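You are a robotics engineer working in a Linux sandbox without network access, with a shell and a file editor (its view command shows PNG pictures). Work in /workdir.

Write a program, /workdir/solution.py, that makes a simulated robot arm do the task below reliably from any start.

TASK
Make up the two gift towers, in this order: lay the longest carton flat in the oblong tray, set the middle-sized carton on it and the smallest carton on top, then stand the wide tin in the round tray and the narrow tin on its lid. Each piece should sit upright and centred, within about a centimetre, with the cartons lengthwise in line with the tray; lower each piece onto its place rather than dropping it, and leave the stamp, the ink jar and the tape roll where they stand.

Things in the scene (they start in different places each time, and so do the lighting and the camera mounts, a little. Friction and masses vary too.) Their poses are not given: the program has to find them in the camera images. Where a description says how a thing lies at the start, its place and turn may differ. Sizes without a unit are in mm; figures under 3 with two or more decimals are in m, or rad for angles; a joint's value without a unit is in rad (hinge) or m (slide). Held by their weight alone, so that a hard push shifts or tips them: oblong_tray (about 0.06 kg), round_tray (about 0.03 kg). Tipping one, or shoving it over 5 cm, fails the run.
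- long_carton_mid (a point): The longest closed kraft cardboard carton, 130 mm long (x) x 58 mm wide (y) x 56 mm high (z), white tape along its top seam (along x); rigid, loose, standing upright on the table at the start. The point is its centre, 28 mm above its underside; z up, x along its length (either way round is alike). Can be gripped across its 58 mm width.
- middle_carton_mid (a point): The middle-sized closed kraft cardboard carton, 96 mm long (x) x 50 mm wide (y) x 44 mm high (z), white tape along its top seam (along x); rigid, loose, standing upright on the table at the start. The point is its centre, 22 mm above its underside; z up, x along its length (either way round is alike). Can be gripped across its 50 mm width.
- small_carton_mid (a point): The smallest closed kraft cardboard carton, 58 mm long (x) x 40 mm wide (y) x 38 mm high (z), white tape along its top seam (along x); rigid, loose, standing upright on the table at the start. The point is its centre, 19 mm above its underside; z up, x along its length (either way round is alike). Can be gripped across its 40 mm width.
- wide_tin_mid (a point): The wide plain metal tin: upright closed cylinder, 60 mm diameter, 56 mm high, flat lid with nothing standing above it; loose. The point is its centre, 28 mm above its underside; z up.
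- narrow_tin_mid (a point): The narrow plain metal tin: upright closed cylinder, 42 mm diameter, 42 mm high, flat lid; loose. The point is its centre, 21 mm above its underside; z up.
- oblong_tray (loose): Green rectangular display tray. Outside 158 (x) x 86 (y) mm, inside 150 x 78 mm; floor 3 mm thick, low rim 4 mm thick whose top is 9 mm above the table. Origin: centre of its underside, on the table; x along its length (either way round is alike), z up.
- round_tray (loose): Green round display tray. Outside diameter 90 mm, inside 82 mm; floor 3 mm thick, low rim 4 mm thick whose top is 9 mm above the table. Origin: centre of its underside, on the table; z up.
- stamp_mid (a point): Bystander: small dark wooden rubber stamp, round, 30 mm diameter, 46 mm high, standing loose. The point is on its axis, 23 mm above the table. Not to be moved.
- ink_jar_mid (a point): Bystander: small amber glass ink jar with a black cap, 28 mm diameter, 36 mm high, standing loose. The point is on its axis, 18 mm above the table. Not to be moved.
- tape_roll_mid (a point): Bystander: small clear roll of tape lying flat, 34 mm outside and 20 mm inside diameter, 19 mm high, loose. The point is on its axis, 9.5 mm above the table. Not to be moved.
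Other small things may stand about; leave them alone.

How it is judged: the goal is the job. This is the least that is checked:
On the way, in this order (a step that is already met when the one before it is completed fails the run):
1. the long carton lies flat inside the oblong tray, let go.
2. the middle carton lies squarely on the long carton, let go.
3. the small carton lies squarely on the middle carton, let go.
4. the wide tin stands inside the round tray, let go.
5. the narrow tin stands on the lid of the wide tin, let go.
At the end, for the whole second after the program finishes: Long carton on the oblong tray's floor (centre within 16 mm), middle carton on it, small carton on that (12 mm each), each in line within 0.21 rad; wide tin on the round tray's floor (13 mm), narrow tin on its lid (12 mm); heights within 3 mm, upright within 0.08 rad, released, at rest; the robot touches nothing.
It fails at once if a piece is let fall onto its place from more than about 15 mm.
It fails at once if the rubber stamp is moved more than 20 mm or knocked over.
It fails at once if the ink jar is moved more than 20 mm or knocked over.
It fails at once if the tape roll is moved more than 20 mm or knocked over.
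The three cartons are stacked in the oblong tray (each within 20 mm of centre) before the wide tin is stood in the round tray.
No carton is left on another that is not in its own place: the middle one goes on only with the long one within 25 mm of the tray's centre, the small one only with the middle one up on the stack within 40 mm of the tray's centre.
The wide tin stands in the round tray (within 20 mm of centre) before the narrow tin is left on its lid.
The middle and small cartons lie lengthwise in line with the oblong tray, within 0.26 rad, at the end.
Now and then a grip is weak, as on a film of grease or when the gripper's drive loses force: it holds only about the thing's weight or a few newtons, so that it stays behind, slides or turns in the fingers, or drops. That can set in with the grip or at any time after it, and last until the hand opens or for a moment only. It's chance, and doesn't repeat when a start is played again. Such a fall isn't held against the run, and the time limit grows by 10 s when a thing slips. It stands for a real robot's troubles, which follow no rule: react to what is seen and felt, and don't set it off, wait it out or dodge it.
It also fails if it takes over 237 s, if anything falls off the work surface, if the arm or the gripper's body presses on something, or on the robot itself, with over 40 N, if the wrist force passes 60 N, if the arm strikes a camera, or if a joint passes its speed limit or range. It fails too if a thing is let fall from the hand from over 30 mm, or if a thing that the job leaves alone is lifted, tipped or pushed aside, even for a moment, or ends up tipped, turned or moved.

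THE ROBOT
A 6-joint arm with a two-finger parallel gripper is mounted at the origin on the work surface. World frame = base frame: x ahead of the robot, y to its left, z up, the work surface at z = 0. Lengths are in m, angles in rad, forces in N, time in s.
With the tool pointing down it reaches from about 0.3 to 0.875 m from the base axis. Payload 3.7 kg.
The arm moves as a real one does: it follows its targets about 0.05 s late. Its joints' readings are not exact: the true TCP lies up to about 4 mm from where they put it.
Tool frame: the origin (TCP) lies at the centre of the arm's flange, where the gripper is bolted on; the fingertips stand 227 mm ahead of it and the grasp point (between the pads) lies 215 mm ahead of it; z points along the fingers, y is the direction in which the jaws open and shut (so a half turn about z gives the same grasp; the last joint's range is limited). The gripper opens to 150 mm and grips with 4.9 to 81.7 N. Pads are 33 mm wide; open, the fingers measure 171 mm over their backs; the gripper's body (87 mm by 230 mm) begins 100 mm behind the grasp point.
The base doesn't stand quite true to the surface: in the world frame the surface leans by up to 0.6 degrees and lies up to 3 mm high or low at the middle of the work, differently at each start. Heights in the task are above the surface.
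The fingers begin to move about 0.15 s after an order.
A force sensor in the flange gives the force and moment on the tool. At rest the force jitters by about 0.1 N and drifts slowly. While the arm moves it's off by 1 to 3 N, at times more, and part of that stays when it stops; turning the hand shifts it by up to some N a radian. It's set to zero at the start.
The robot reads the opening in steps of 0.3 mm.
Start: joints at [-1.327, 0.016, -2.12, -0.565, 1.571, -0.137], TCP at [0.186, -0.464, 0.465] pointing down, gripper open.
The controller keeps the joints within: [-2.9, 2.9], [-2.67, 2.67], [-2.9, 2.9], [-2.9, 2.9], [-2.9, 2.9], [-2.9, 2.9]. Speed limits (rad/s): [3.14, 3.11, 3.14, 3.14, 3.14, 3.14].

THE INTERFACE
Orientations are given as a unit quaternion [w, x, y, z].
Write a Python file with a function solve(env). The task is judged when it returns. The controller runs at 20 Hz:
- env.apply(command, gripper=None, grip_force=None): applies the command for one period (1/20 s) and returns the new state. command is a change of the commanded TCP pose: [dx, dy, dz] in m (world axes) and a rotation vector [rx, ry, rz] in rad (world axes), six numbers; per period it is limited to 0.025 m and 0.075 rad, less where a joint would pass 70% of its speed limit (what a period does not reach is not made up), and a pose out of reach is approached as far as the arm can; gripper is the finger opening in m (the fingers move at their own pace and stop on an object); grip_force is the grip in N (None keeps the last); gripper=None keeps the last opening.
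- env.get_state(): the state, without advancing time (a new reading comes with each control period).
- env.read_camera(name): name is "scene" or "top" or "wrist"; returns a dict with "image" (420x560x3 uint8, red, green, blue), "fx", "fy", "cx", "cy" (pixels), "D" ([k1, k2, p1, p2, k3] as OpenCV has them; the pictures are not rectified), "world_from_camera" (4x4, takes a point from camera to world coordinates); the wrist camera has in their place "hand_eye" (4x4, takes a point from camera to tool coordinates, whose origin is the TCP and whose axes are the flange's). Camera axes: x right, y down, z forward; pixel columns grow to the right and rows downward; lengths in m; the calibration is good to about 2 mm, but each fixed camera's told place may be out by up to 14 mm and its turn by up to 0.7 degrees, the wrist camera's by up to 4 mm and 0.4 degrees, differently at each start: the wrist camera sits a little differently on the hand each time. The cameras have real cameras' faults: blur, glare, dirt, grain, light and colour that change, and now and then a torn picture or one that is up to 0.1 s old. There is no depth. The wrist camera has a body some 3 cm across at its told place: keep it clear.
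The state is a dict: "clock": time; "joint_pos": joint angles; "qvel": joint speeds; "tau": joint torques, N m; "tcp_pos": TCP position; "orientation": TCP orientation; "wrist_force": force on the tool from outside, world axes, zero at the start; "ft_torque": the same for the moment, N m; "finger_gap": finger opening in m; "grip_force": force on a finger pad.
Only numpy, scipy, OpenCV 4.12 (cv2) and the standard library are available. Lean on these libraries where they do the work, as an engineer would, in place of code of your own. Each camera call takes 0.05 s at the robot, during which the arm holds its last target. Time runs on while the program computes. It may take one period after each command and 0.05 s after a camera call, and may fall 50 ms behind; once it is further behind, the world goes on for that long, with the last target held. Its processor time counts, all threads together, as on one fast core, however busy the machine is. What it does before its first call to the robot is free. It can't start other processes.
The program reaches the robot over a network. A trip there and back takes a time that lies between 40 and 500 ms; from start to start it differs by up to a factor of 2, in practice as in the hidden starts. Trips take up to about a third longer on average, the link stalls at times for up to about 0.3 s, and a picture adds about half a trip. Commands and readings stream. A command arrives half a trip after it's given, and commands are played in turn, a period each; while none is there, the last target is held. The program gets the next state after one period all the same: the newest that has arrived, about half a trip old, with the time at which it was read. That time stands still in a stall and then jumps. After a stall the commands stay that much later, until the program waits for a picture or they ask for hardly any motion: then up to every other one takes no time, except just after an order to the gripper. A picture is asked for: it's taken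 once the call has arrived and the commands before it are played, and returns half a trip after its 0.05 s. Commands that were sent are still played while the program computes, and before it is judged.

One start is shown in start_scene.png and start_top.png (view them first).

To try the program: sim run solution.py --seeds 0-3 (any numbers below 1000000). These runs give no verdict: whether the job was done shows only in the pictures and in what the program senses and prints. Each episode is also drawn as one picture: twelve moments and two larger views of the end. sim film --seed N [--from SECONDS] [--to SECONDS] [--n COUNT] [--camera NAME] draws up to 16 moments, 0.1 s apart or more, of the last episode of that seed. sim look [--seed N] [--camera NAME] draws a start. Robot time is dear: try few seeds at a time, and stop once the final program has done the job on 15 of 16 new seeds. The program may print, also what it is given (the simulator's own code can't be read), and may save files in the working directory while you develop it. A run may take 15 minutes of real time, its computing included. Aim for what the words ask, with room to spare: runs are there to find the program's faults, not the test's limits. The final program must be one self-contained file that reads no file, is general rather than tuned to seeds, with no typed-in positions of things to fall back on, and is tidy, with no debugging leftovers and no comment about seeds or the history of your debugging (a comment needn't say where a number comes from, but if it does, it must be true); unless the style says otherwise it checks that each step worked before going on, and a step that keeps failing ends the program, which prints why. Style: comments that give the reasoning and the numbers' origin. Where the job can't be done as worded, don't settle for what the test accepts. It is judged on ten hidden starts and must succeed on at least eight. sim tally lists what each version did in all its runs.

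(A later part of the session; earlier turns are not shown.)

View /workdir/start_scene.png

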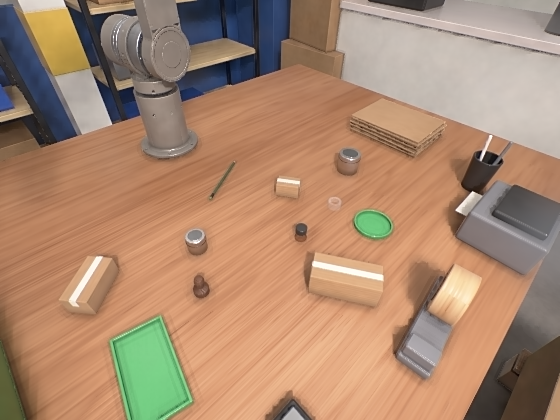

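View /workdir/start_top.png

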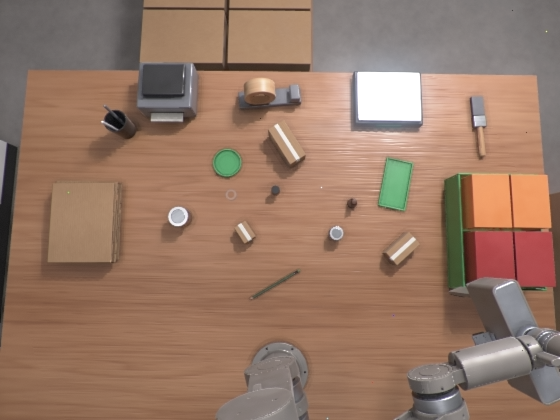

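```bash
cd /workdir; cat > p1.py <<'E'
"""Build two gift towers: three cartons in the oblong tray, two tins in the round one.

Everything is measured with the wrist camera: it resolves 1 mm or better where the fixed
cameras resolve about 3, and because it sees both the held piece and its place, most of its
mounting error cancels.

1. Survey the table, find each thing by its top face, and refine the camera mount and the
   table plane from the overlap between the views.
2. For each piece: look from close by, choose a grip that clears the neighbours, lift, check
   the piece in the hand, carry it round the other things, check it again, lower it until
   the force sensor feels the support, let go, and look whether it sits right.
3. After a slip, set the piece down or find where it fell, and try again.

Units are m, rad, N and s. A pose is [x, y, z, roll, pitch, yaw] or the matching 4x4 matrix.
"""
from collections import namedtuple

import cv2
import numpy as np
from scipy.optimize import least_squares
from scipy.spatial.transform import Rotation

cv2.setNumThreads(1)  # all threads' time is charged, so more of them gain nothing


class StepFailed(Exception):
    """A step did not work; the message says why."""


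# ---------------------------------------------------------------- geometry

def matrix(pose):
    T = np.eye(4)
    T[:3, :3] = Rotation.from_euler("xyz", pose[3:]).as_matrix()
    T[:3, 3] = pose[:3]
    return T


def vector(T):
    return np.r_[T[:3, 3], Rotation.from_matrix(T[:3, :3]).as_euler("xyz")]


def level(x, y, z, yaw=0.0):
    return np.array([x, y, z, 0.0, 0.0, yaw])


def transform(T, points):
    return points @ T[:3, :3].T + T[:3, 3]


def wrap(angle, period=2 * np.pi):
    return (angle + period / 2) % period - period / 2


def box_corners(xs, ys, zs):
    return np.array([[x, y, z] for x in xs for y in ys for z in zs])


# The "hand" frame sits between the fingertips, 227 mm ahead of the flange, with z up, so
# that a hand pointing down has the same kind of pose as a thing standing on the table.
TOOL_FROM_HAND = matrix([0, 0, 0.227, np.pi, 0, 0])
HAND_FROM_TOOL = np.linalg.inv(TOOL_FROM_HAND)
FULL_OPENING = 0.150
PAD_WIDTH = 0.033
FINGER_THICKNESS = (0.171 - FULL_OPENING) / 2
BODY_SIZE = np.array([0.087, 0.230])
BODY_HEIGHT = 0.112  # 100 mm behind the grasp point, which is 12 mm behind the tips


# ---------------------------------------------------------------- what things look like

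# Picture channels. All are logarithms, so an edge is as strong in shade as in full light.
PALE, BLUE, GREEN, DARK = range(4)

# Points on one edge, in the thing's frame, with outward normals. A signed edge has the
# higher channel value on its inside; an unsigned one may go either way.
Edge = namedtuple("Edge", "points normals channel signed")
EDGE_STEP = 0.0025


def rectangle_edges(length, width, z, channel, signed=True):
    edges = []
    for axis, (across, along) in enumerate([(length, width), (width, length)]):
        reach = along / 2 - 0.002  # blur rounds the corners off
        for side in (-1, 1):
            points = np.full((max(5, int(along / EDGE_STEP)), 3), z)
            points[:, axis] = side * across / 2
            points[:, 1 - axis] = np.linspace(-reach, reach, len(points))
            normals = np.tile(side * np.eye(3)[axis], (len(points), 1))
            edges.append(Edge(points, normals, channel, signed))
    return edges


def circle_edges(diameter, z, channel, signed=True, outward=1):
    """A circle as four quarters, so that each can be required to show."""
    count = 4 * max(6, int(np.pi * diameter / EDGE_STEP / 4))
    angles = np.linspace(0, 2 * np.pi, count, endpoint=False)
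    radial = np.c_[np.cos(angles), np.sin(angles), np.zeros(count)]
    return [Edge(part * diameter / 2 + [0, 0, z], outward * part, channel, signed)
            for part in np.split(radial, 4)]


class Thing:
    """An upright box or cylinder; its frame is at the centre of its underside.

    `mark` = (length, width, height, channel) is the patch by which it is recognised.
    """

    def __init__(self, name, size, is_round, mark, hole=0.0):
        self.name, self.size, self.is_round = name, np.array(size), is_round
        self.height = size[2]
        self.mark, self.hole = mark, hole
        length, width, self.mark_height, self.channel = mark
        if is_round:
            self.edges = circle_edges(length, self.mark_height, self.channel)
            if hole:
                self.edges += circle_edges(hole, self.mark_height, self.channel, outward=-1)
        else:
            self.edges = rectangle_edges(length, width, self.mark_height, self.channel)
        self.pose = None       # in the world, once found
        self.base = 0.0        # height of its underside above the table
        self.sightings = []    # of it where it stands now

    def distance(self, xy, size=None):
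        """Signed distance of world points from the footprint (or from one of `size`)."""
        half = (self.size if size is None else np.array(size))[:2] / 2
        return footprint_distance(turned(xy - self.pose[:2], -self.pose[5]), half, self.is_round)

    def hull(self):
        """World points whose convex hull encloses the thing."""
        if self.is_round:
            ring = np.vstack([e.points for e in circle_edges(self.size[0], 0.0, None)])
            points = np.vstack([ring, ring + [0, 0, self.height]])
        else:
            points = box_corners((-0.5, 0.5), (-0.5, 0.5), (0, 1)) * self.size
        return transform(matrix(self.pose), points)


def turned(xy, angle):
    c, s = np.cos(angle), np.sin(angle)
    return xy @ np.array([[c, s], [-s, c]])


def footprint_distance(xy, half, is_round):
    """Signed distance from a circle or rectangle centred on the origin."""
    if is_round:
        return np.linalg.norm(xy, axis=-1) - half[0]
    over = np.abs(xy) - half
    return np.linalg.norm(np.maximum(over, 0), axis=-1) + np.minimum(over.max(axis=-1), 0)


# Outer sizes are the task's. The marks' sizes (tape 12 mm wide, bright lid 1 mm smaller than
# its tin, ink cap 24 mm, stamp's foot) were read off rectified wrist pictures.
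def carton(name, length, width, height):
    thing = Thing(name, (length, width, height), False, (length, 0.012, height, BLUE))
    # Kraft is mostly lighter than the wood, but not in shade or against glare.
    thing.edges += rectangle_edges(length, width, height, BLUE, signed=False)
    return thing


def cylinder(name, diameter, height, mark_diameter, mark_height, channel, hole=0.0):
    return Thing(name, (diameter, diameter, height), True,
                 (mark_diameter, mark_diameter, mark_height, channel), hole)


def make_things():
    """Return the two towers (tray first, then the pieces in order) and the bystanders."""
    cartons = [Thing("oblong tray", (0.158, 0.086, 0.009), False, (0.158, 0.086, 0.009, GREEN)),
               carton("long carton", 0.130, 0.058, 0.056),
               carton("middle carton", 0.096, 0.050, 0.044),
               carton("small carton", 0.058, 0.040, 0.038)]
    tins = [cylinder("round tray", 0.090, 0.009, 0.090, 0.009, GREEN),
            cylinder("wide tin", 0.060, 0.056, 0.059, 0.056, PALE),
            cylinder("narrow tin", 0.042, 0.042, 0.041, 0.042, PALE)]
    bystanders = [cylinder("ink jar", 0.028, 0.036, 0.024, 0.036, PALE),
                  cylinder("stamp", 0.030, 0.046, 0.028, 0.012, DARK),
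                  cylinder("tape roll", 0.034, 0.019, 0.034, 0.019, PALE, hole=0.020)]
    return [cartons, tins], bystanders


# ---------------------------------------------------------------- pictures

class View:
    """One undistorted wrist picture with the hand's pose at that moment."""

    def __init__(self, shot, state):
        self.K = np.array([[shot["fx"], 0, shot["cx"]], [0, shot["fy"], shot["cy"]], [0, 0, 1]])
        self.hand = hand_matrix(state)
        self.mount = HAND_FROM_TOOL @ shot["hand_eye"]
        # The median takes out hot pixels; the added 12 keeps grain in the blacks from
        # dominating the logarithm.
        image = cv2.undistort(cv2.medianBlur(shot["image"], 3), self.K, np.asarray(shot["D"]))
        red, green, blue = cv2.split(np.log(cv2.GaussianBlur(image.astype(np.float32), (0, 0), 0.7) + 12))
        pale = np.minimum(np.minimum(red, green), blue) - np.maximum(np.maximum(red, green), blue)
        self.channels = [pale, blue, green - red, -red]

        # Usable pixels: not the border, the gripper's body (it shows in the bottom 20 rows)
        # or the fingers, whose outline is widened by 3 mm for the camera mount's error.
        self.clear = np.zeros(red.shape, np.uint8)
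        self.clear[4:-26, 4:-4] = 1
        inner = state["finger_gap"] / 2
        for side in (-1, 1):
            finger = box_corners((-PAD_WIDTH / 2 - 0.003, PAD_WIDTH / 2 + 0.003),
                                 (side * (inner - 0.003), side * (inner + FINGER_THICKNESS + 0.003)),
                                 (-0.003, BODY_HEIGHT))
            blank(self.clear, self.project(transform(np.linalg.inv(self.mount), finger)))

    def project(self, points):
        """Pixels of points given in the camera's frame."""
        pixels = points @ self.K.T
        return pixels[:, :2] / pixels[:, 2:]


def hand_matrix(state):
    T = np.eye(4)
    T[:3, :3] = Rotation.from_quat(state["orientation"], scalar_first=True).as_matrix()
    T[:3, 3] = state["tcp_pos"]
    return T @ TOOL_FROM_HAND


def blank(mask, pixels):
    cv2.fillConvexPoly(mask, cv2.convexHull(np.round(pixels).astype(np.int32)), 0)


def sample(image, pixels, interpolation=cv2.INTER_LINEAR):
    return cv2.remap(image, pixels.astype(np.float32), None, interpolation)


# Least change of a channel per pixel that counts as an edge; above most of the wood grain.
EDGE_CONTRAST = 0.02

# pose: what fits best. shown: the share of edge points that found their edge, on the worst
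# edge and on average. complete: whether every signed edge was in view.
Fit = namedtuple("Fit", "pose worst mean complete")


def find_edge(view, edge, camera_from_thing, reach):
    """Search across one projected edge, `reach` m to either side.

    Returns the model points in view, the pixels where the edge is strongest, the search
    directions, and whether each point found an edge at all.
    """
    points = transform(camera_from_thing, edge.points)
    pixels = view.project(points)
    tangents = np.cross(edge.normals, [0, 0, 1e-3])
    along = view.project(transform(camera_from_thing, edge.points + tangents)) - pixels
    across = np.c_[-along[:, 1], along[:, 0]] / np.linalg.norm(along, axis=1, keepdims=True)
    outward = view.project(transform(camera_from_thing, edge.points + 1e-3 * edge.normals)) - pixels
    across *= np.sign((across * outward).sum(axis=1, keepdims=True))

    span = int(np.ceil(reach * view.K[0, 0] / points[:, 2].mean())) + 2
    offsets = np.arange(-span, span + 1.0)
    lines = pixels[:, None] + offsets[:, None] * across[:, None]
    usable = sample(view.clear, lines, cv2.INTER_NEAREST) > 0
    fall = -np.gradient(sample(view.channels[edge.channel], lines), axis=1) * usable
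    if not edge.signed:
        fall = np.abs(fall)
    # Of two edges of like strength the one nearer the prediction wins.
    best = np.argmax((fall * np.exp(-0.5 * (offsets / span) ** 2))[:, 1:-1], axis=1) + 1
    before, peak, after = (fall[np.arange(len(best)), best + i] for i in (-1, 0, 1))
    vertex = np.clip(0.5 * (after - before) / np.maximum(2 * peak - before - after, 1e-6), -1, 1)
    found = pixels + (offsets[best] + vertex)[:, None] * across
    seen = usable[:, span - 2:span + 3].all(axis=1)
    return edge.points[seen], found[seen], across[seen], peak[seen] > EDGE_CONTRAST


def fit_edges(view, camera_from_frame, edges, guess, spread, reaches=(0.006, 0.003, 0.0015)):
    """Move a thing from `guess` until its edges lie on those in the picture.

    `spread` is how far each pose component is expected to be off; zero holds it fixed.
    """
    free = np.flatnonzero(spread)
    steps = np.diag(spread)[free]
    change = np.zeros(len(free))

    def misses(change, points, found, across):
        T = camera_from_frame @ matrix(guess + change @ steps)
        return ((view.project(transform(T, points)) - found) * across).sum(axis=1)

    for reach in reaches:
        T = camera_from_frame @ matrix(guess + change @ steps)
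        # Unsigned edges are easily mistaken for shadows, so they only search close by.
        matches = [find_edge(view, e, T, reach if e.signed else min(reach, 0.003)) for e in edges]
        *data, strong = (np.concatenate(part) for part in zip(*matches))
        if strong.sum() < 12:
            return Fit(guess, 0.0, 0.0, False)
        data = [part[strong] for part in data]
        change = least_squares(lambda c: np.r_[misses(c, *data), c], change, loss="soft_l1",
                               f_scale=0.7, ftol=1e-3, max_nfev=12).x

    # An edge point "shows" if its edge lies within 1.5 pixels, or 0.8 mm when that is more.
    tolerance = max(1.5, 0.0008 * view.K[0, 0] / T[2, 3])
    shares, complete = [], True
    for edge, (*data, strong) in zip(edges, matches):
        if len(strong) >= max(3, len(edge.points) / 4):
            shares.append((np.mean(strong & (np.abs(misses(change, *data)) < tolerance)), edge.signed))
        elif edge.signed:
            complete = False
    if len(shares) < 2:
        return Fit(guess, 0.0, 0.0, False)
    return Fit(guess + change @ steps, min([s for s, signed in shares if signed], default=0.0),
               np.mean([s for s, _ in shares]), complete)


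# ---------------------------------------------------------------- the model of the table

CELL = 0.002  # of the search maps: a sixth of the tape's width

# The centre of a thing's mark and its x axis, in the camera's frame so that they stay valid
# when the mount is refined.
Sighting = namedtuple("Sighting", "view point axis")


class World:
    """Where the things stand, how the table lies and how the camera sits on the hand."""

    # Expected errors, about half the task's bounds: the camera's place (4 mm) and turn
    # (0.4 degrees), the table's height (3 mm, plus the arm's 4) and lean (0.6 degrees).
    PRIOR = np.array([0.002] * 3 + [0.0035] * 3 + [0.003, 0.005, 0.005])

    def __init__(self):
        self.towers, self.bystanders = make_things()
        self.things = [t for tower in self.towers for t in tower] + self.bystanders
        self.errors = np.zeros(9)
        self.mount_error = np.eye(4)
        self.records = []  # (height of the mark above the table, sightings) per standing place

    def mount(self, view):
        return view.mount @ self.mount_error

    def camera(self, view):
        return view.hand @ self.mount(view)

    def table(self, xy):
        """Height of the table; the lean is taken about mid-reach."""
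        return self.errors[6] + (np.asarray(xy) - [0.5, 0.0]) @ self.errors[7:]

    def others(self, thing):
        return [t for t in self.things if t is not thing and t.pose is not None]

    def fit(self, view, thing, pose):
        spread = np.array([0.005, 0.005, 0.004, 0, 0, 0 if thing.is_round else 0.1])
        return fit_edges(view, np.linalg.inv(self.camera(view)), thing.edges, pose, spread)

    def candidates(self, thing, views, base, count):
        """Poses at which the mark stands out most from its surroundings.

        The views are merged into a map of the plane the mark lies in, where it has its true
        size, leaving out the things that are already known.
        """
        centres = np.array([self.camera(v)[:2, 3] for v in views])
        low = centres.min(axis=0) - 0.3  # a survey picture covers 0.3 m to either side
        shape = np.round((centres.max(axis=0) + 0.3 - low) / CELL).astype(int)
        z = self.table(low) + base + thing.mark_height
        plane = np.array([[CELL, 0, low[0]], [0, CELL, low[1]], [*CELL * self.errors[7:], z], [0, 0, 1]])
        total, weight = np.zeros((2, shape[1], shape[0]), np.float32)
        for view in views:
            camera_from_world = np.linalg.inv(self.camera(view))
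            free = view.clear.copy()
            for other in self.others(thing):
                if other.base + other.height > base + 0.010:  # trays and supports hide nothing
                    blank(free, view.project(transform(camera_from_world, other.hull())))
            # Fading each picture out towards its borders avoids seams.
            fade = np.minimum(cv2.distanceTransform(free, cv2.DIST_L2, 3), 60)
            value, fade = (cv2.warpPerspective(image, view.K @ camera_from_world[:3] @ plane, tuple(shape),
                                               flags=cv2.INTER_LINEAR | cv2.WARP_INVERSE_MAP)
                           for image in (view.channels[thing.channel], fade))
            total += value * fade
            weight += fade
        # Unseen cells take their neighbourhood's value, so that they show no contrast.
        seen = (weight > 0).astype(np.float32)
        picture = total / np.maximum(weight, 1e-6)
        filler = cv2.blur(picture, (61, 61)) / np.maximum(cv2.blur(seen, (61, 61)), 1e-3)
        picture = np.where(weight > 0, picture, filler)

        half = np.array(thing.mark[:2]) / 2
        cells = int((np.hypot(*half) + 0.010) / CELL)
        grid = np.dstack(np.meshgrid(*[np.arange(-cells, cells + 1) * CELL] * 2))
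        # Steps of 6 degrees put the end of the longest tape at most 3.4 mm off.
        yaws = [0.0] if thing.is_round else np.radians(np.arange(0, 180, 6))
        scores = []
        for yaw in yaws:
            outside = footprint_distance(turned(grid, -yaw), half, thing.is_round)
            if thing.hole:
                outside = np.maximum(outside, thing.hole / 2 - np.linalg.norm(grid, axis=2))
            inner, rim = outside < 0, (outside > 0.001) & (outside < 0.008)
            scores.append(cv2.filter2D(picture, -1, (inner / inner.sum() - rim / rim.sum()).astype(np.float32)))
        scores = np.array(scores)
        score = scores.max(axis=0) * seen
        poses = []
        for _ in range(count):
            column, row = cv2.minMaxLoc(score)[3]
            xy = low + CELL * np.array([column, row])
            poses.append(level(*xy, self.table(xy) + base, yaws[scores[:, row, column].argmax()]))
            cv2.circle(score, (column, row), int(max(0.02, half[0]) / CELL), 0, -1)
        return poses

    def looks(self, thing, views, pose):
        """Fit the thing near `pose` in each view that shows all of its mark."""
        mark = transform(matrix(pose), np.vstack([e.points for e in thing.edges if e.signed]))
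        fits = []
        for view in views:
            pixels = view.project(transform(np.linalg.inv(self.camera(view)), mark))
            if sample(view.clear, pixels[None], cv2.INTER_NEAREST).mean() > 0.8:
                fit = self.fit(view, thing, pose)
                # A thing of another size fits only at a wrong height.
                if fit.complete and abs(fit.pose[2] - pose[2]) < 0.02:
                    fits.append((view, fit))
        return fits

    def search(self, thing, views, base=0.0, count=4):
        """Find a thing standing `base` above the table; return whether it was there."""
        best, best_score = None, 0.0
        for pose in self.candidates(thing, views, base, count):
            fits = self.looks(thing, views, pose)
            score = np.mean([f.worst + f.mean for _, f in fits]) / 2 if fits else 0.0
            if DEBUG: print('   ', thing.name, pose[[0,1,5]].round(3), round(score,2), [(round(f.worst,2), round(f.mean,2), round(1e3*(f.pose[2]-pose[2]),1)) for _,f in fits])
            if score > best_score:
                best, best_score = fits, score
            if score > 0.9:
                break
        if best_score < 0.5:
            return False
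        self.begin_record(thing, base)
        for view, fit in best:
            if fit.worst + fit.mean >= best_score:  # at least half as good as the average
                self.add_sighting(thing, view, fit.pose)
        return True

    def begin_record(self, thing, base):
        """The thing stands in a new place; earlier sightings now only serve the calibration."""
        thing.base, thing.sightings = base, []
        if thing not in self.bystanders:  # their outlines are too vague to calibrate on
            self.records.append((base + thing.mark_height, thing.sightings))

    def add_sighting(self, thing, view, pose):
        T = np.linalg.inv(self.camera(view)) @ matrix(pose)
        thing.sightings.append(Sighting(view, transform(T, np.array([0, 0, thing.mark_height])), T[:3, 0]))
        self.update_pose(thing)

    def intersect(self, sightings, height):
        """Where the lines of sight meet the plane `height` above the table.

        Returns those points, their weighted mean, and by what share each measured distance
        would have to grow to get there.
        """
        cameras = np.array([self.camera(s.view) for s in sightings])
        origins = cameras[:, :3, 3]
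        rays = np.einsum("nij,nj->ni", cameras[:, :3, :3], [s.point for s in sightings])
        stretch = ((self.table(origins[:, :2]) + height - origins[:, 2])
                   / (rays[:, 2] - rays[:, :2] @ self.errors[7:]))
        points = origins[:, :2] + stretch[:, None] * rays[:, :2]
        # Close views count far more: they are sharper, and taken with the arm posed nearly as
        # for the grip, so they share its error.
        weights = np.linalg.norm(rays, axis=1) ** -4
        return points, np.average(points, axis=0, weights=weights), stretch - 1

    def update_pose(self, thing):
        xy = self.intersect(thing.sightings, thing.base + thing.mark_height)[1]
        axes = np.array([self.camera(s.view)[:2, :3] @ s.axis for s in thing.sightings])
        yaw = np.angle(np.sum((axes @ [1, 1j]) ** 2)) / 2  # squared: either way round is alike
        thing.pose = level(*xy, self.table(xy) + thing.base, yaw)

    def calibrate(self):
        """Choose the mount and table errors that make all sightings of each thing agree."""
        def residuals(scaled):
            self.errors = scaled * self.PRIOR
            self.mount_error = matrix(self.errors[:6])
            parts = [scaled]
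            for height, sightings in self.records:
                points, centre, stretch = self.intersect(sightings, height)
                # A pixel of a survey view is 1 mm, and about 1 % of a thing's size.
                parts += [(points - centre).ravel() / 0.001, stretch / 0.01]
            return np.concatenate(parts)

        res = least_squares(residuals, self.errors / self.PRIOR, loss="soft_l1", ftol=1e-3)
        residuals(res.x)
        for thing in self.things:
            if thing.sightings:
                self.update_pose(thing)
DEBUG=False
E
cat > off.py <<'E'
import sys,pickle,time,numpy as np,cv2
import p1 as S
from p1 import *
np.set_printoptions(precision=4,suppress=True,linewidth=170)
def draw(w,views,raw,fn):
    ims=[]
    for v,c in zip(views,raw):
        im=cv2.undistort(c['image'],v.K,c['D'])[...,::-1].copy(); im[v.clear==0]//=2
        for t in w.things:
            if t.pose is None: continue
            for e in t.edges:
                for p in v.project(transform(np.linalg.inv(w.camera(v))@matrix(t.pose),e.points)):
                    cv2.circle(im,tuple(np.round(p).astype(int).tolist()),0,(255,0,0),-1)
        ims.append(im)
    while len(ims)%3: ims.append(ims[0]*0)
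    cv2.imwrite(fn,np.vstack([np.hstack(ims[i:i+3]) for i in range(0,len(ims),3)]))
if __name__=='__main__':
  S.DEBUG=True
  for s in sys.argv[1:]:
    d=[(c,st) for n,c,st in pickle.load(open(f'data/s{s}.pkl','rb')) if n=='wrist']
    t0=time.process_time(); views=[View(c,st) for c,st in d]; w=World(); print('SEED',s)
    for t in w.things:
        if t is w.bystanders[0]: w.calibrate()
        if not w.search(t,views): print('MISSING',t.name)
    print('err',w.errors*1e3,'cpu',time.process_time()-t0)
    for h,si in w.records:
        p,c,st=w.intersect(si,h); print('  ',h,np.linalg.norm(p-c,axis=1).round(4)*1e3,st*100)
    draw(w,views,[c for c,_ in d],f'v{s}.png')
E
python3 off.py 0 1 2 5 9 11 13 14
```

```text
SEED 0
    oblong tray [0.594 0.147 2.827] 1.0 [(np.float64(1.0), np.float64(1.0), np.float64(11.1)), (np.float64(1.0), np.float64(1.0), np.float64(13.2))]
    long carton [ 0.738 -0.033  0.   ] 0.0 []
    long carton [ 0.238 -0.277  0.   ] 0.0 []
    long carton [0.238 0.271 0.   ] 0.0 []
    long carton [0.24  0.345 0.   ] 0.0 []
MISSING long carton
    middle carton [0.426 0.247 1.78 ] 0.34 [(np.float64(0.0), np.float64(0.65), np.float64(8.3)), (np.float64(0.0), np.float64(0.7), np.float64(9.5))]
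    middle carton [ 0.344 -0.233  1.257] 0.0 []
    middle carton [0.456 0.467 0.   ] 0.24 [(np.float64(0.0), np.float64(0.47), np.float64(11.7))]
    middle carton [ 0.306 -0.263  2.827] 0.15 [(np.float64(0.0), np.float64(0.31), np.float64(-2.0))]
MISSING middle carton
    small carton [ 0.35  -0.253  1.257] 0.36 [(np.float64(0.0), np.float64(0.72), np.float64(7.2))]
    small carton [ 0.324 -0.269  2.932] 0.22 [(np.float64(0.0), np.float64(0.45), np.float64(14.0))]
    small carton [0.43  0.227 1.78 ] 0.22 [(np.float64(0.0), np.float64(0.4), np.float64(14.1)), (np.float64(0.0), np.float64(0.47), np.float64(1.6))]
    small carton [0.418 0.201 0.314] 0.0 []
MISSING small carton
    round tray [ 0.688 -0.123  0.   ] 1.0 [(np.float64(1.0), np.float64(1.0), np.float64(6.0)), (np.float64(1.0), np.float64(1.0), np.float64(7.6))]
    wide tin [0.576 0.015 0.   ] 1.0 [(np.float64(1.0), np.float64(1.0), np.float64(12.3)), (np.float64(1.0), np.float64(1.0), np.float64(14.8))]
    narrow tin [ 0.712 -0.023  0.   ] 1.0 [(np.float64(1.0), np.float64(1.0), np.float64(13.2))]
    ink jar [ 0.508 -0.033  0.   ] 1.0 [(np.float64(1.0), np.float64(1.0), np.float64(19.8)), (np.float64(1.0), np.float64(1.0), np.float64(18.6))]
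    stamp [0.48  0.299 0.   ] 0.39 [(np.float64(0.25), np.float64(0.53), np.float64(1.2))]
    stamp [0.394 0.499 0.   ] 0.47 [(np.float64(0.38), np.float64(0.56), np.float64(1.4))]
    stamp [0.54  0.199 0.   ] 0.18 [(np.float64(0.0), np.float64(0.38), np.float64(-0.2)), (np.float64(0.0), np.float64(0.31), np.float64(0.7)), (np.float64(0.0), np.float64(0.38), np.float64(0.3))]
    stamp [0.67  0.153 0.   ] 0.19 [(np.float64(0.0), np.float64(0.41), np.float64(0.0)), (np.float64(0.0), np.float64(0.34), np.float64(0.3))]
MISSING stamp
    tape roll [ 0.526 -0.215  0.   ] 0.59 [(np.float64(0.0), np.float64(0.86), np.float64(13.2)), (np.float64(0.0), np.float64(0.7), np.float64(17.9)), (np.float64(1.0), np.float64(1.0), np.float64(4.0))]
    tape roll [ 0.326 -0.261  0.   ] 0.07 [(np.float64(0.0), np.float64(0.14), np.float64(-11.0))]
    tape roll [ 0.334 -0.233  0.   ] 0.08 [(np.float64(0.0), np.float64(0.15), np.float64(-5.7))]
    tape roll [0.404 0.275 0.   ] 0.11 [(np.float64(0.0), np.float64(0.21), np.float64(3.1)), (np.float64(0.0), np.float64(0.24), np.float64(13.8))]
err [ 0.0007 -0.0362  1.1928 -0.1676  0.227   0.2217  3.6147  0.8906  0.703 ] cpu 2.098602572
   0.009 [0.5 0.5] [1.224  1.6473]
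   0.009 [0.6 0.6] [0.223  0.5394]
   0.056 [1.  0.7] [1.6627 2.2089]
   0.042 [0.] [1.78]
SEED 1
    oblong tray [ 0.516 -0.323  0.314] 1.0 [(np.float64(1.0), np.float64(1.0), np.float64(5.4))]
    long carton [ 0.49  -0.173  2.723] 0.68 [(np.float64(1.0), np.float64(1.0), np.float64(1.7)), (np.float64(0.0), np.float64(0.73), np.float64(8.8))]
    long carton [0.768 0.409 0.   ] 0.0 []
    long carton [0.768 0.321 0.   ] 0.0 []
    long carton [ 0.798 -0.233  0.   ] 0.0 []
    middle carton [ 0.774 -0.385  1.571] 0.0 []
    middle carton [0.526 0.081 2.513] 0.6 [(np.float64(0.4), np.float64(0.91), np.float64(2.4)), (np.float64(0.0), np.float64(0.69), np.float64(5.5)), (np.float64(0.8), np.float64(0.95), np.float64(-1.3)), (np.float64(0.2), np.float64(0.86), np.float64(2.4))]
    middle carton [ 0.776 -0.281  1.571] 0.0 []
    middle carton [ 0.776 -0.337  1.571] 0.0 []
    small carton [ 0.516 -0.009  2.723] 0.56 [(np.float64(0.0), np.float64(0.82), np.float64(12.6)), (np.float64(0.8), np.float64(0.97), np.float64(-0.3)), (np.float64(0.0), np.float64(0.79), np.float64(3.1))]
    small carton [ 0.776 -0.405  1.571] 0.0 []
    small carton [ 0.776 -0.371  1.571] 0.0 []
    small carton [ 0.778 -0.265  1.571] 0.0 []
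    round tray [0.576 0.233 0.   ] 1.0 [(np.float64(1.0), np.float64(1.0), np.float64(4.8)), (np.float64(1.0), np.float64(1.0), np.float64(3.1))]
    wide tin [0.704 0.007 0.   ] 0.93 [(np.float64(1.0), np.float64(1.0), np.float64(10.8)), (np.float64(0.78), np.float64(0.94), np.float64(12.8))]
    narrow tin [0.484 0.351 0.   ] 0.87 [(np.float64(0.67), np.float64(0.92), np.float64(14.3)), (np.float64(0.92), np.float64(0.98), np.float64(11.6))]
    narrow tin [ 0.768 -0.419  0.   ] 0.0 []
    narrow tin [ 0.642 -0.091  0.   ] 0.0 []
    narrow tin [0.768 0.339 0.   ] 0.0 []
    ink jar [ 0.639 -0.094  0.   ] 0.0 []
    ink jar [0.771 0.328 0.   ] 0.22 [(np.float64(0.0), np.float64(0.44), np.float64(0.3))]
    ink jar [ 0.773 -0.434  0.   ] 0.25 [(np.float64(0.14), np.float64(0.36), np.float64(-1.1))]
    ink jar [0.769 0.408 0.   ] 0.23 [(np.float64(0.0), np.float64(0.45), np.float64(0.5))]
MISSING ink jar
    stamp [ 0.809 -0.236  0.   ] 0.28 [(np.float64(0.25), np.float64(0.31), np.float64(-0.1))]
    stamp [ 0.771 -0.368  0.   ] 0.2 [(np.float64(0.12), np.float64(0.28), np.float64(-0.8))]
    stamp [ 0.771 -0.438  0.   ] 0.19 [(np.float64(0.12), np.float64(0.25), np.float64(-7.2))]
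    stamp [ 0.771 -0.31   0.   ] 0.14 [(np.float64(0.12), np.float64(0.16), np.float64(-1.3))]
MISSING stamp
    tape roll [0.473 0.168 0.   ] 0.59 [(np.float64(0.7), np.float64(0.96), np.float64(10.5)), (np.float64(0.3), np.float64(0.86), np.float64(12.4)), (np.float64(0.0), np.float64(0.79), np.float64(-0.1)), (np.float64(0.3), np.float64(0.79), np.float64(5.4))]
    tape roll [ 0.777 -0.436  0.   ] 0.12 [(np.float64(0.0), np.float64(0.24), np.float64(1.5))]
    tape roll [ 0.581 -0.056  0.   ] 0.0 []
    tape roll [ 0.643 -0.092  0.   ] 0.0 []
err [ 1.6055 -0.7956  1.1848  2.2358  4.1393 -2.2275  1.4334  0.4059  4.4722] cpu 2.0722765020000002
   0.009 [0.] [0.9068]
   0.056 [0.3 0.3] [-0.1051  1.6921]
   0.044 [1.2 1.1 0.4 0.1] [-0.171   0.741  -1.0567 -0.2471]
   0.038 [1.4 0.8 0.4] [ 2.1822 -0.6783 -0.0874]
   0.009 [0.4 0.4] [ 0.3106 -0.1552]
   0.056 [0.8 0.6] [2.009  2.2448]
   0.042 [0.4 0.5] [2.1454 1.3987]
SEED 2
    oblong tray [0.558 0.345 2.827] 1.0 [(np.float64(1.0), np.float64(1.0), np.float64(7.0))]
    long carton [ 0.268 -0.365  0.   ] 0.0 []
    long carton [ 0.77  -0.369  1.571] 0.0 []
    long carton [ 0.768 -0.455  1.571] 0.0 []
    long carton [ 0.798 -0.239  0.   ] 0.0 []
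MISSING long carton
    middle carton [ 0.774 -0.391  1.571] 0.0 []
    middle carton [ 0.774 -0.341  1.571] 0.0 []
    middle carton [ 0.316 -0.367  0.   ] 0.44 [(np.float64(0.2), np.float64(0.68), np.float64(4.1))]
    middle carton [ 0.774 -0.287  1.571] 0.0 []
MISSING middle carton
    small carton [ 0.776 -0.411  1.571] 0.0 []
    small carton [ 0.776 -0.381  1.571] 0.0 []
    small carton [ 0.776 -0.351  1.571] 0.0 []
    small carton [ 0.776 -0.321  1.571] 0.0 []
MISSING small carton
    round tray [ 0.684 -0.221  0.   ] 1.0 [(np.float64(1.0), np.float64(1.0), np.float64(3.5)), (np.float64(1.0), np.float64(1.0), np.float64(-0.7))]
    wide tin [0.458 0.021 0.   ] 0.98 [(np.float64(1.0), np.float64(1.0), np.float64(8.6)), (np.float64(0.94), np.float64(0.99), np.float64(3.3))]
    narrow tin [ 0.764 -0.423  0.   ] 0.0 []
    narrow tin [0.466 0.163 0.   ] 0.14 [(np.float64(0.0), np.float64(0.27), np.float64(-1.1))]
    narrow tin [0.446 0.263 0.   ] 0.76 [(np.float64(0.42), np.float64(0.81), np.float64(13.0)), (np.float64(0.83), np.float64(0.96), np.float64(6.7))]
    narrow tin [ 0.762 -0.357  0.   ] 0.11 [(np.float64(0.0), np.float64(0.23), np.float64(2.0))]
    ink jar [0.467 0.168 0.   ] 0.73 [(np.float64(0.57), np.float64(0.89), np.float64(19.3))]
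    ink jar [ 0.771 -0.434  0.   ] 0.19 [(np.float64(0.0), np.float64(0.38), np.float64(0.4))]
    ink jar [ 0.279 -0.368  0.   ] 0.23 [(np.float64(0.14), np.float64(0.32), np.float64(-3.3))]
    ink jar [0.521 0.098 0.   ] 0.22 [(np.float64(0.14), np.float64(0.29), np.float64(-10.1)), (np.float64(0.14), np.float64(0.25), np.float64(-7.1)), (np.float64(0.14), np.float64(0.36), np.float64(-2.0))]
    stamp [ 0.769 -0.37   0.   ] 0.19 [(np.float64(0.12), np.float64(0.25), np.float64(-0.4))]
    stamp [ 0.769 -0.438  0.   ] 0.16 [(np.float64(0.12), np.float64(0.19), np.float64(-6.4))]
    stamp [ 0.769 -0.314  0.   ] 0.12 [(np.float64(0.12), np.float64(0.12), np.float64(-1.1))]
    stamp [ 0.809 -0.238  0.   ] 0.27 [(np.float64(0.25), np.float64(0.29), np.float64(-1.0))]
MISSING stamp
    tape roll [ 0.775 -0.436  0.   ] 0.12 [(np.float64(0.0), np.float64(0.25), np.float64(1.0))]
    tape roll [0.539 0.002 0.   ] 0.73 [(np.float64(0.7), np.float64(0.94), np.float64(11.3)), (np.float64(0.83), np.float64(0.97), np.float64(9.7)), (np.float64(0.2), np.float64(0.73), np.float64(2.0))]
    tape roll [ 0.531 -0.214  0.   ] 0.14 [(np.float64(0.0), np.float64(0.28), np.float64(-13.9))]
    tape roll [ 0.773 -0.37   0.   ] 0.12 [(np.float64(0.0), np.float64(0.25), np.float64(-3.4))]
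err [-1.1944 -0.0715  0.9326  0.8209 -0.2803 -1.8195  1.5365 -1.5208  5.8919] cpu 1.937676874
   0.009 [0.] [0.5166]
   0.009 [1.3 1.1] [ 0.5107 -0.303 ]
   0.056 [0.4 0.1] [1.3272 0.1608]
   0.042 [0.5 0.7] [1.9323 0.5226]
SEED 5
    oblong tray [ 0.635 -0.151  3.037] 1.0 [(np.float64(1.0), np.float64(1.0), np.float64(4.5))]
    long carton [0.769 0.363 1.571] 0.0 []
    long carton [0.609 0.049 1.047] 0.88 [(np.float64(1.0), np.float64(1.0), np.float64(2.8)), (np.float64(0.6), np.float64(0.94), np.float64(0.2))]
    long carton [0.769 0.431 1.571] 0.0 []
    long carton [ 0.775 -0.455  1.571] 0.0 []
    middle carton [0.773 0.367 1.571] 0.0 []
    middle carton [ 0.447 -0.019  0.524] 0.77 [(np.float64(1.0), np.float64(1.0), np.float64(0.7)), (np.float64(0.4), np.float64(0.67), np.float64(1.9))]
    middle carton [0.287 0.453 1.571] 0.0 []
    middle carton [ 0.779 -0.387  1.571] 0.0 []
    small carton [0.775 0.389 1.571] 0.0 []
    small carton [0.775 0.343 1.571] 0.0 []
    small carton [ 0.439 -0.281  2.094] 1.0 [(np.float64(1.0), np.float64(0.99), np.float64(-1.1))]
    round tray [0.675 0.173 0.   ] 1.0 [(np.float64(1.0), np.float64(1.0), np.float64(3.3)), (np.float64(1.0), np.float64(1.0), np.float64(5.6))]
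    wide tin [0.471 0.203 0.   ] 0.85 [(np.float64(1.0), np.float64(1.0), np.float64(8.9)), (np.float64(0.39), np.float64(0.72), np.float64(6.8)), (np.float64(1.0), np.float64(1.0), np.float64(3.7))]
    wide tin [ 0.781 -0.239  0.   ] 0.0 []
    wide tin [0.525 0.395 0.   ] 0.33 [(np.float64(0.22), np.float64(0.44), np.float64(-15.1))]
    wide tin [ 0.771 -0.407  0.   ] 0.0 []
    narrow tin [0.523 0.393 0.   ] 1.0 [(np.float64(1.0), np.float64(1.0), np.float64(14.0))]
    ink jar [ 0.543 -0.083  0.   ] 1.0 [(np.float64(1.0), np.float64(1.0), np.float64(17.1)), (np.float64(1.0), np.float64(1.0), np.float64(20.0)), (np.float64(1.0), np.float64(1.0), np.float64(17.1)), (np.float64(1.0), np.float64(1.0), np.float64(17.3))]
    stamp [ 0.807 -0.239  0.   ] 0.3 [(np.float64(0.25), np.float64(0.35), np.float64(-0.4))]
    stamp [0.257 0.507 0.   ] 0.0 []
    stamp [0.775 0.441 0.   ] 0.0 []
    stamp [ 0.775 -0.441  0.   ] 0.29 [(np.float64(0.2), np.float64(0.38), np.float64(-0.8))]
MISSING stamp
    tape roll [0.515 0.053 0.   ] 0.54 [(np.float64(0.4), np.float64(0.92), np.float64(9.2)), (np.float64(0.1), np.float64(0.7), np.float64(17.5)), (np.float64(0.2), np.float64(0.88), np.float64(9.6)), (np.float64(0.3), np.float64(0.81), np.float64(5.6))]
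    tape roll [ 0.783 -0.247  0.   ] 0.08 [(np.float64(0.0), np.float64(0.16), np.float64(2.2))]
    tape roll [0.785 0.333 0.   ] 0.0 []
    tape roll [ 0.783 -0.435  0.   ] 0.0 []
err [-0.1923  1.5053  1.189   0.0664  0.7211 -3.468   0.4936 -0.503   4.4411] cpu 1.9285343079999997
   0.009 [0.] [0.7076]
   0.056 [0.5 0.1] [ 0.2131 -0.4074]
   0.044 [0.6 0.2] [-0.1878  0.2092]
   0.038 [0.] [-0.3223]
   0.009 [0.6 0.8] [0.2077 0.6375]
   0.056 [0.6 0.6 0.2] [1.4117 0.9218 0.4885]
   0.042 [0.] [2.2803]
SEED 9
    oblong tray [ 0.518 -0.261  0.209] 1.0 [(np.float64(1.0), np.float64(1.0), np.float64(7.1)), (np.float64(1.0), np.float64(1.0), np.float64(7.1))]
    long carton [0.768 0.403 0.   ] 0.0 []
    long carton [0.768 0.315 0.   ] 0.0 []
    long carton [ 0.476 -0.039  2.304] 0.74 [(np.float64(0.2), np.float64(0.88), np.float64(3.1)), (np.float64(1.0), np.float64(0.86), np.float64(0.3))]
    long carton [0.27  0.455 0.   ] 0.0 []
    middle carton [ 0.35  -0.317  2.932] 0.94 [(np.float64(1.0), np.float64(0.89), np.float64(7.5))]
    small carton [0.522 0.109 2.932] 0.89 [(np.float64(1.0), np.float64(1.0), np.float64(4.2)), (np.float64(0.2), np.float64(0.85), np.float64(2.9)), (np.float64(1.0), np.float64(0.9), np.float64(10.0)), (np.float64(1.0), np.float64(1.0), np.float64(0.0)), (np.float64(1.0), np.float64(0.93), np.float64(5.1))]
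    small carton [ 0.782 -0.267  1.571] 0.0 []
    small carton [0.77  0.387 1.571] 0.19 [(np.float64(0.0), np.float64(0.37), np.float64(-2.3))]
    small carton [0.77  0.343 1.571] 0.19 [(np.float64(0.0), np.float64(0.37), np.float64(-1.0))]
    round tray [0.552 0.337 0.   ] 1.0 [(np.float64(1.0), np.float64(1.0), np.float64(4.8)), (np.float64(1.0), np.float64(1.0), np.float64(3.1))]
    wide tin [ 0.704 -0.033  0.   ] 0.93 [(np.float64(0.83), np.float64(0.96), np.float64(12.2)), (np.float64(0.94), np.float64(0.99), np.float64(8.5))]
    narrow tin [0.434 0.273 0.   ] 1.0 [(np.float64(1.0), np.float64(1.0), np.float64(9.5))]
    ink jar [ 0.561 -0.     0.   ] 0.0 []
    ink jar [ 0.771 -0.432  0.   ] 0.0 []
    ink jar [ 0.771 -0.41   0.   ] 0.0 []
    ink jar [ 0.771 -0.388  0.   ] 0.16 [(np.float64(0.0), np.float64(0.31), np.float64(-0.4))]
MISSING ink jar
    stamp [ 0.807 -0.238  0.   ] 0.17 [(np.float64(0.12), np.float64(0.22), np.float64(-2.5))]
    stamp [ 0.775 -0.438  0.   ] 0.17 [(np.float64(0.0), np.float64(0.34), np.float64(0.8))]
    stamp [ 0.773 -0.368  0.   ] 0.36 [(np.float64(0.29), np.float64(0.44), np.float64(0.6))]
    stamp [ 0.773 -0.31   0.   ] 0.19 [(np.float64(0.14), np.float64(0.23), np.float64(0.5))]
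MISSING stamp
    tape roll [0.475 0.22  0.   ] 0.57 [(np.float64(0.0), np.float64(0.7), np.float64(2.8)), (np.float64(1.0), np.float64(1.0), np.float64(6.4)), (np.float64(0.4), np.float64(0.88), np.float64(10.6)), (np.float64(0.0), np.float64(0.57), np.float64(7.8))]
    tape roll [ 0.561 -0.004  0.   ] 0.0 []
    tape roll [ 0.775 -0.366  0.   ] 0.13 [(np.float64(0.0), np.float64(0.27), np.float64(-1.4))]
    tape roll [ 0.511 -0.172  0.   ] 0.14 [(np.float64(0.0), np.float64(0.28), np.float64(-19.7))]
err [-0.4696 -0.1441  0.9111 -0.1145 -1.6775 -3.2061  2.0899  0.7674 -0.3627] cpu 1.873462579
   0.009 [1. 1.] [0.7996 0.7805]
   0.056 [0.2 0.1] [ 0.0164 -0.8433]
   0.044 [0.] [0.9622]
   0.038 [2.4 0.4 1.2 0.6 0.2] [ 0.2984 -0.0647  1.4598 -0.5685  0.6757]
   0.009 [0.3 0.3] [0.4074 0.0903]
   0.056 [0.2 0.3] [2.0079 1.2436]
   0.042 [0.] [1.4274]
SEED 11
    oblong tray [0.487 0.323 2.827] 1.0 [(np.float64(1.0), np.float64(1.0), np.float64(1.7)), (np.float64(1.0), np.float64(1.0), np.float64(0.2))]
    long carton [ 0.771 -0.299  1.571] 0.0 []
    long carton [ 0.771 -0.369  1.571] 0.0 []
    long carton [ 0.769 -0.455  1.571] 0.0 []
    long carton [ 0.801 -0.241  0.   ] 0.0 []
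MISSING long carton
    middle carton [ 0.775 -0.287  1.571] 0.0 []
    middle carton [ 0.775 -0.391  1.571] 0.0 []
    middle carton [ 0.775 -0.337  1.571] 0.0 []
    middle carton [0.763 0.361 1.571] 0.0 []
MISSING middle carton
    small carton [ 0.777 -0.273  1.571] 0.0 []
    small carton [ 0.777 -0.411  1.571] 0.0 []
    small carton [ 0.777 -0.305  1.571] 0.0 []
    small carton [ 0.777 -0.367  1.571] 0.0 []
MISSING small carton
    round tray [ 0.513 -0.173  0.   ] 1.0 [(np.float64(1.0), np.float64(1.0), np.float64(-1.7)), (np.float64(1.0), np.float64(1.0), np.float64(1.5)), (np.float64(1.0), np.float64(1.0), np.float64(-2.9)), (np.float64(1.0), np.float64(1.0), np.float64(-1.3))]
    wide tin [ 0.453 -0.063  0.   ] 0.97 [(np.float64(1.0), np.float64(1.0), np.float64(5.9)), (np.float64(0.89), np.float64(0.97), np.float64(0.7))]
    narrow tin [0.549 0.011 0.   ] 0.97 [(np.float64(0.92), np.float64(0.98), np.float64(6.2)), (np.float64(1.0), np.float64(1.0), np.float64(5.0))]
    ink jar [0.485 0.007 0.   ] 0.97 [(np.float64(1.0), np.float64(1.0), np.float64(11.7)), (np.float64(0.86), np.float64(0.96), np.float64(14.3)), (np.float64(1.0), np.float64(1.0), np.float64(16.9))]
    stamp [ 0.813 -0.239  0.   ] 0.0 []
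    stamp [ 0.383 -0.203  0.   ] 0.42 [(np.float64(0.38), np.float64(0.47), np.float64(12.4))]
    stamp [ 0.771 -0.313  0.   ] 0.19 [(np.float64(0.12), np.float64(0.25), np.float64(-1.7))]
    stamp [ 0.773 -0.371  0.   ] 0.19 [(np.float64(0.12), np.float64(0.25), np.float64(-1.8))]
MISSING stamp
    tape roll [ 0.779 -0.437  0.   ] 0.13 [(np.float64(0.0), np.float64(0.25), np.float64(0.9))]
    tape roll [0.385 0.133 0.   ] 0.48 [(np.float64(0.2), np.float64(0.86), np.float64(9.2)), (np.float64(0.1), np.float64(0.76), np.float64(-4.9))]
    tape roll [0.779 0.333 0.   ] 0.11 [(np.float64(0.0), np.float64(0.21), np.float64(0.6))]
    tape roll [ 0.289 -0.351  0.   ] 0.11 [(np.float64(0.0), np.float64(0.22), np.float64(2.1))]
MISSING tape roll
err [-0.2801 -2.1479 -0.3214  2.079  -2.2735 -5.0907 -0.1274 -0.1699  1.6888] cpu 1.6389659989999998
   0.009 [0.2 0.2] [0.3473 0.0242]
   0.009 [1.9 0.3 1.1 0.3] [-0.1241  0.3933 -0.4593 -0.3021]
   0.056 [0.2 0. ] [1.3917 0.1887]
   0.042 [0.9 0.9] [1.4734 1.1179]
SEED 13
    oblong tray [ 0.706 -0.131  2.932] 1.0 [(np.float64(1.0), np.float64(1.0), np.float64(7.8)), (np.float64(1.0), np.float64(1.0), np.float64(7.8))]
    long carton [0.766 0.373 1.571] 0.0 []
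    long carton [ 0.434 -0.197  1.152] 0.61 [(np.float64(1.0), np.float64(0.99), np.float64(3.8)), (np.float64(0.0), np.float64(0.83), np.float64(2.7)), (np.float64(0.0), np.float64(0.84), np.float64(4.5))]
    long carton [ 0.798 -0.243  0.   ] 0.0 []
    long carton [ 0.766 -0.455  1.571] 0.0 []
    middle carton [0.77  0.359 1.571] 0.0 []
    middle carton [0.392 0.285 3.037] 1.0 [(np.float64(1.0), np.float64(1.0), np.float64(4.4))]
    small carton [0.77  0.341 1.571] 0.15 [(np.float64(0.0), np.float64(0.31), np.float64(-5.0))]
    small carton [0.772 0.387 1.571] 0.23 [(np.float64(0.0), np.float64(0.45), np.float64(-4.5))]
    small carton [0.492 0.191 0.419] 0.82 [(np.float64(0.8), np.float64(0.85), np.float64(13.4)), (np.float64(1.0), np.float64(0.88), np.float64(13.9)), (np.float64(0.6), np.float64(0.94), np.float64(10.6)), (np.float64(0.6), np.float64(0.93), np.float64(2.1))]
    small carton [ 0.782 -0.269  1.571] 0.0 []
    round tray [0.61  0.329 0.   ] 1.0 [(np.float64(1.0), np.float64(1.0), np.float64(5.5))]
    wide tin [0.668 0.075 0.   ] 1.0 [(np.float64(1.0), np.float64(1.0), np.float64(14.0)), (np.float64(1.0), np.float64(1.0), np.float64(11.0))]
    narrow tin [ 0.504 -0.299  0.   ] 0.95 [(np.float64(0.92), np.float64(0.98), np.float64(15.7)), (np.float64(0.92), np.float64(0.98), np.float64(12.2))]
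    ink jar [0.551 0.14  0.   ] 1.0 [(np.float64(1.0), np.float64(1.0), np.float64(18.6)), (np.float64(1.0), np.float64(1.0), np.float64(19.7))]
    stamp [0.777 0.308 0.   ] 0.0 []
    stamp [ 0.771 -0.366  0.   ] 0.17 [(np.float64(0.12), np.float64(0.22), np.float64(-0.5))]
    stamp [ 0.807 -0.238  0.   ] 0.27 [(np.float64(0.25), np.float64(0.28), np.float64(-0.3))]
    stamp [ 0.771 -0.312  0.   ] 0.16 [(np.float64(0.12), np.float64(0.19), np.float64(-0.8))]
MISSING stamp
    tape roll [0.513 0.004 0.   ] 0.72 [(np.float64(1.0), np.float64(1.0), np.float64(8.7)), (np.float64(0.5), np.float64(0.89), np.float64(10.4)), (np.float64(0.2), np.float64(0.73), np.float64(0.5))]
    tape roll [0.783 0.336 0.   ] 0.0 []
    tape roll [ 0.783 -0.248  0.   ] 0.07 [(np.float64(0.0), np.float64(0.14), np.float64(0.4))]
    tape roll [0.783 0.41  0.   ] 0.0 []
err [-0.9283 -0.3919  0.8722  0.1556 -2.5923 -4.9606  3.7294  1.3364  1.5657] cpu 1.7678327389999993
   0.009 [0.4 0.4] [0.5659 0.668 ]
   0.056 [0.7 0.2 0.1] [-0.0321 -0.4282 -0.0299]
   0.044 [0.] [-0.0992]
   0.038 [1.3 0.2 0.7 0.1] [ 1.9571  1.9012  1.2016 -0.8158]
   0.009 [0.] [0.1217]
   0.056 [0.6 0.6] [1.9566 1.3957]
   0.042 [1.1 1.2] [2.5054 1.693 ]
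SEED 14
    oblong tray [ 0.616 -0.229  0.209] 1.0 [(np.float64(1.0), np.float64(1.0), np.float64(9.5))]
    long carton [0.762 0.375 1.571] 0.0 []
    long carton [ 0.8   -0.239  0.   ] 0.0 []
    long carton [0.572 0.193 1.466] 0.98 [(np.float64(1.0), np.float64(0.93), np.float64(3.3)), (np.float64(1.0), np.float64(0.99), np.float64(6.3))]
    middle carton [0.766 0.363 1.571] 0.0 []
    middle carton [ 0.43  -0.087  1.78 ] 0.78 [(np.float64(1.0), np.float64(1.0), np.float64(4.6)), (np.float64(1.0), np.float64(0.99), np.float64(5.9)), (np.float64(0.2), np.float64(0.47), np.float64(14.7))]
    middle carton [ 0.778 -0.391  1.571] 0.0 []
    middle carton [0.41  0.245 1.257] 0.0 []
    small carton [0.768 0.345 1.571] 0.24 [(np.float64(0.0), np.float64(0.48), np.float64(16.5))]
    small carton [0.768 0.391 1.571] 0.26 [(np.float64(0.0), np.float64(0.53), np.float64(8.7))]
    small carton [0.414 0.261 1.257] 1.0 [(np.float64(1.0), np.float64(1.0), np.float64(3.6))]
    round tray [0.576 0.345 0.   ] 1.0 [(np.float64(1.0), np.float64(1.0), np.float64(6.8)), (np.float64(1.0), np.float64(1.0), np.float64(7.2))]
    wide tin [ 0.674 -0.095  0.   ] 1.0 [(np.float64(1.0), np.float64(1.0), np.float64(12.3)), (np.float64(1.0), np.float64(1.0), np.float64(12.7))]
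    narrow tin [ 0.456 -0.379  0.   ] 0.94 [(np.float64(0.92), np.float64(0.96), np.float64(11.0))]
    ink jar [ 0.49  -0.179  0.   ] 0.0 []
    ink jar [0.768 0.327 0.   ] 0.22 [(np.float64(0.0), np.float64(0.44), np.float64(0.6))]
    ink jar [0.768 0.409 0.   ] 0.23 [(np.float64(0.0), np.float64(0.45), np.float64(1.2))]
    ink jar [ 0.77  -0.431  0.   ] 0.27 [(np.float64(0.0), np.float64(0.54), np.float64(0.7))]
MISSING ink jar
    stamp [0.776 0.309 0.   ] 0.35 [(np.float64(0.25), np.float64(0.45), np.float64(-1.3))]
    stamp [ 0.578 -0.527  0.   ] 0.16 [(np.float64(0.0), np.float64(0.31), np.float64(1.2))]
    stamp [ 0.768 -0.435  0.   ] 0.27 [(np.float64(0.12), np.float64(0.41), np.float64(0.9))]
    stamp [ 0.488 -0.179  0.   ] 0.68 [(np.float64(0.38), np.float64(0.81), np.float64(2.4)), (np.float64(0.5), np.float64(0.75), np.float64(17.9)), (np.float64(0.5), np.float64(0.88), np.float64(-1.1)), (np.float64(0.75), np.float64(0.88), np.float64(0.5))]
    tape roll [0.484 0.175 0.   ] 0.59 [(np.float64(0.3), np.float64(0.77), np.float64(15.0)), (np.float64(0.6), np.float64(0.95), np.float64(5.7)), (np.float64(0.5), np.float64(0.9), np.float64(9.2)), (np.float64(0.0), np.float64(0.67), np.float64(12.7)), (np.float64(0.3), np.float64(0.87), np.float64(3.1))]
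    tape roll [0.778 0.337 0.   ] 0.0 []
    tape roll [0.78  0.413 0.   ] 0.0 []
    tape roll [ 0.542 -0.025  0.   ] 0.0 []
err [ 0.0025 -0.0321  1.2298 -0.0464 -0.4325 -1.3288  3.8261  1.8475 -0.5025] cpu 1.8816106360000013
   0.009 [0.] [0.8244]
   0.056 [0.6 0.5] [-0.4098  0.2634]
   0.044 [0.9 0.7] [-0.0599  0.197 ]
   0.038 [0.] [-0.248]
   0.009 [0.4 0.3] [0.3515 0.4451]
   0.056 [0.7 0.8] [1.5213 1.6415]
   0.042 [0.] [1.2562]
```

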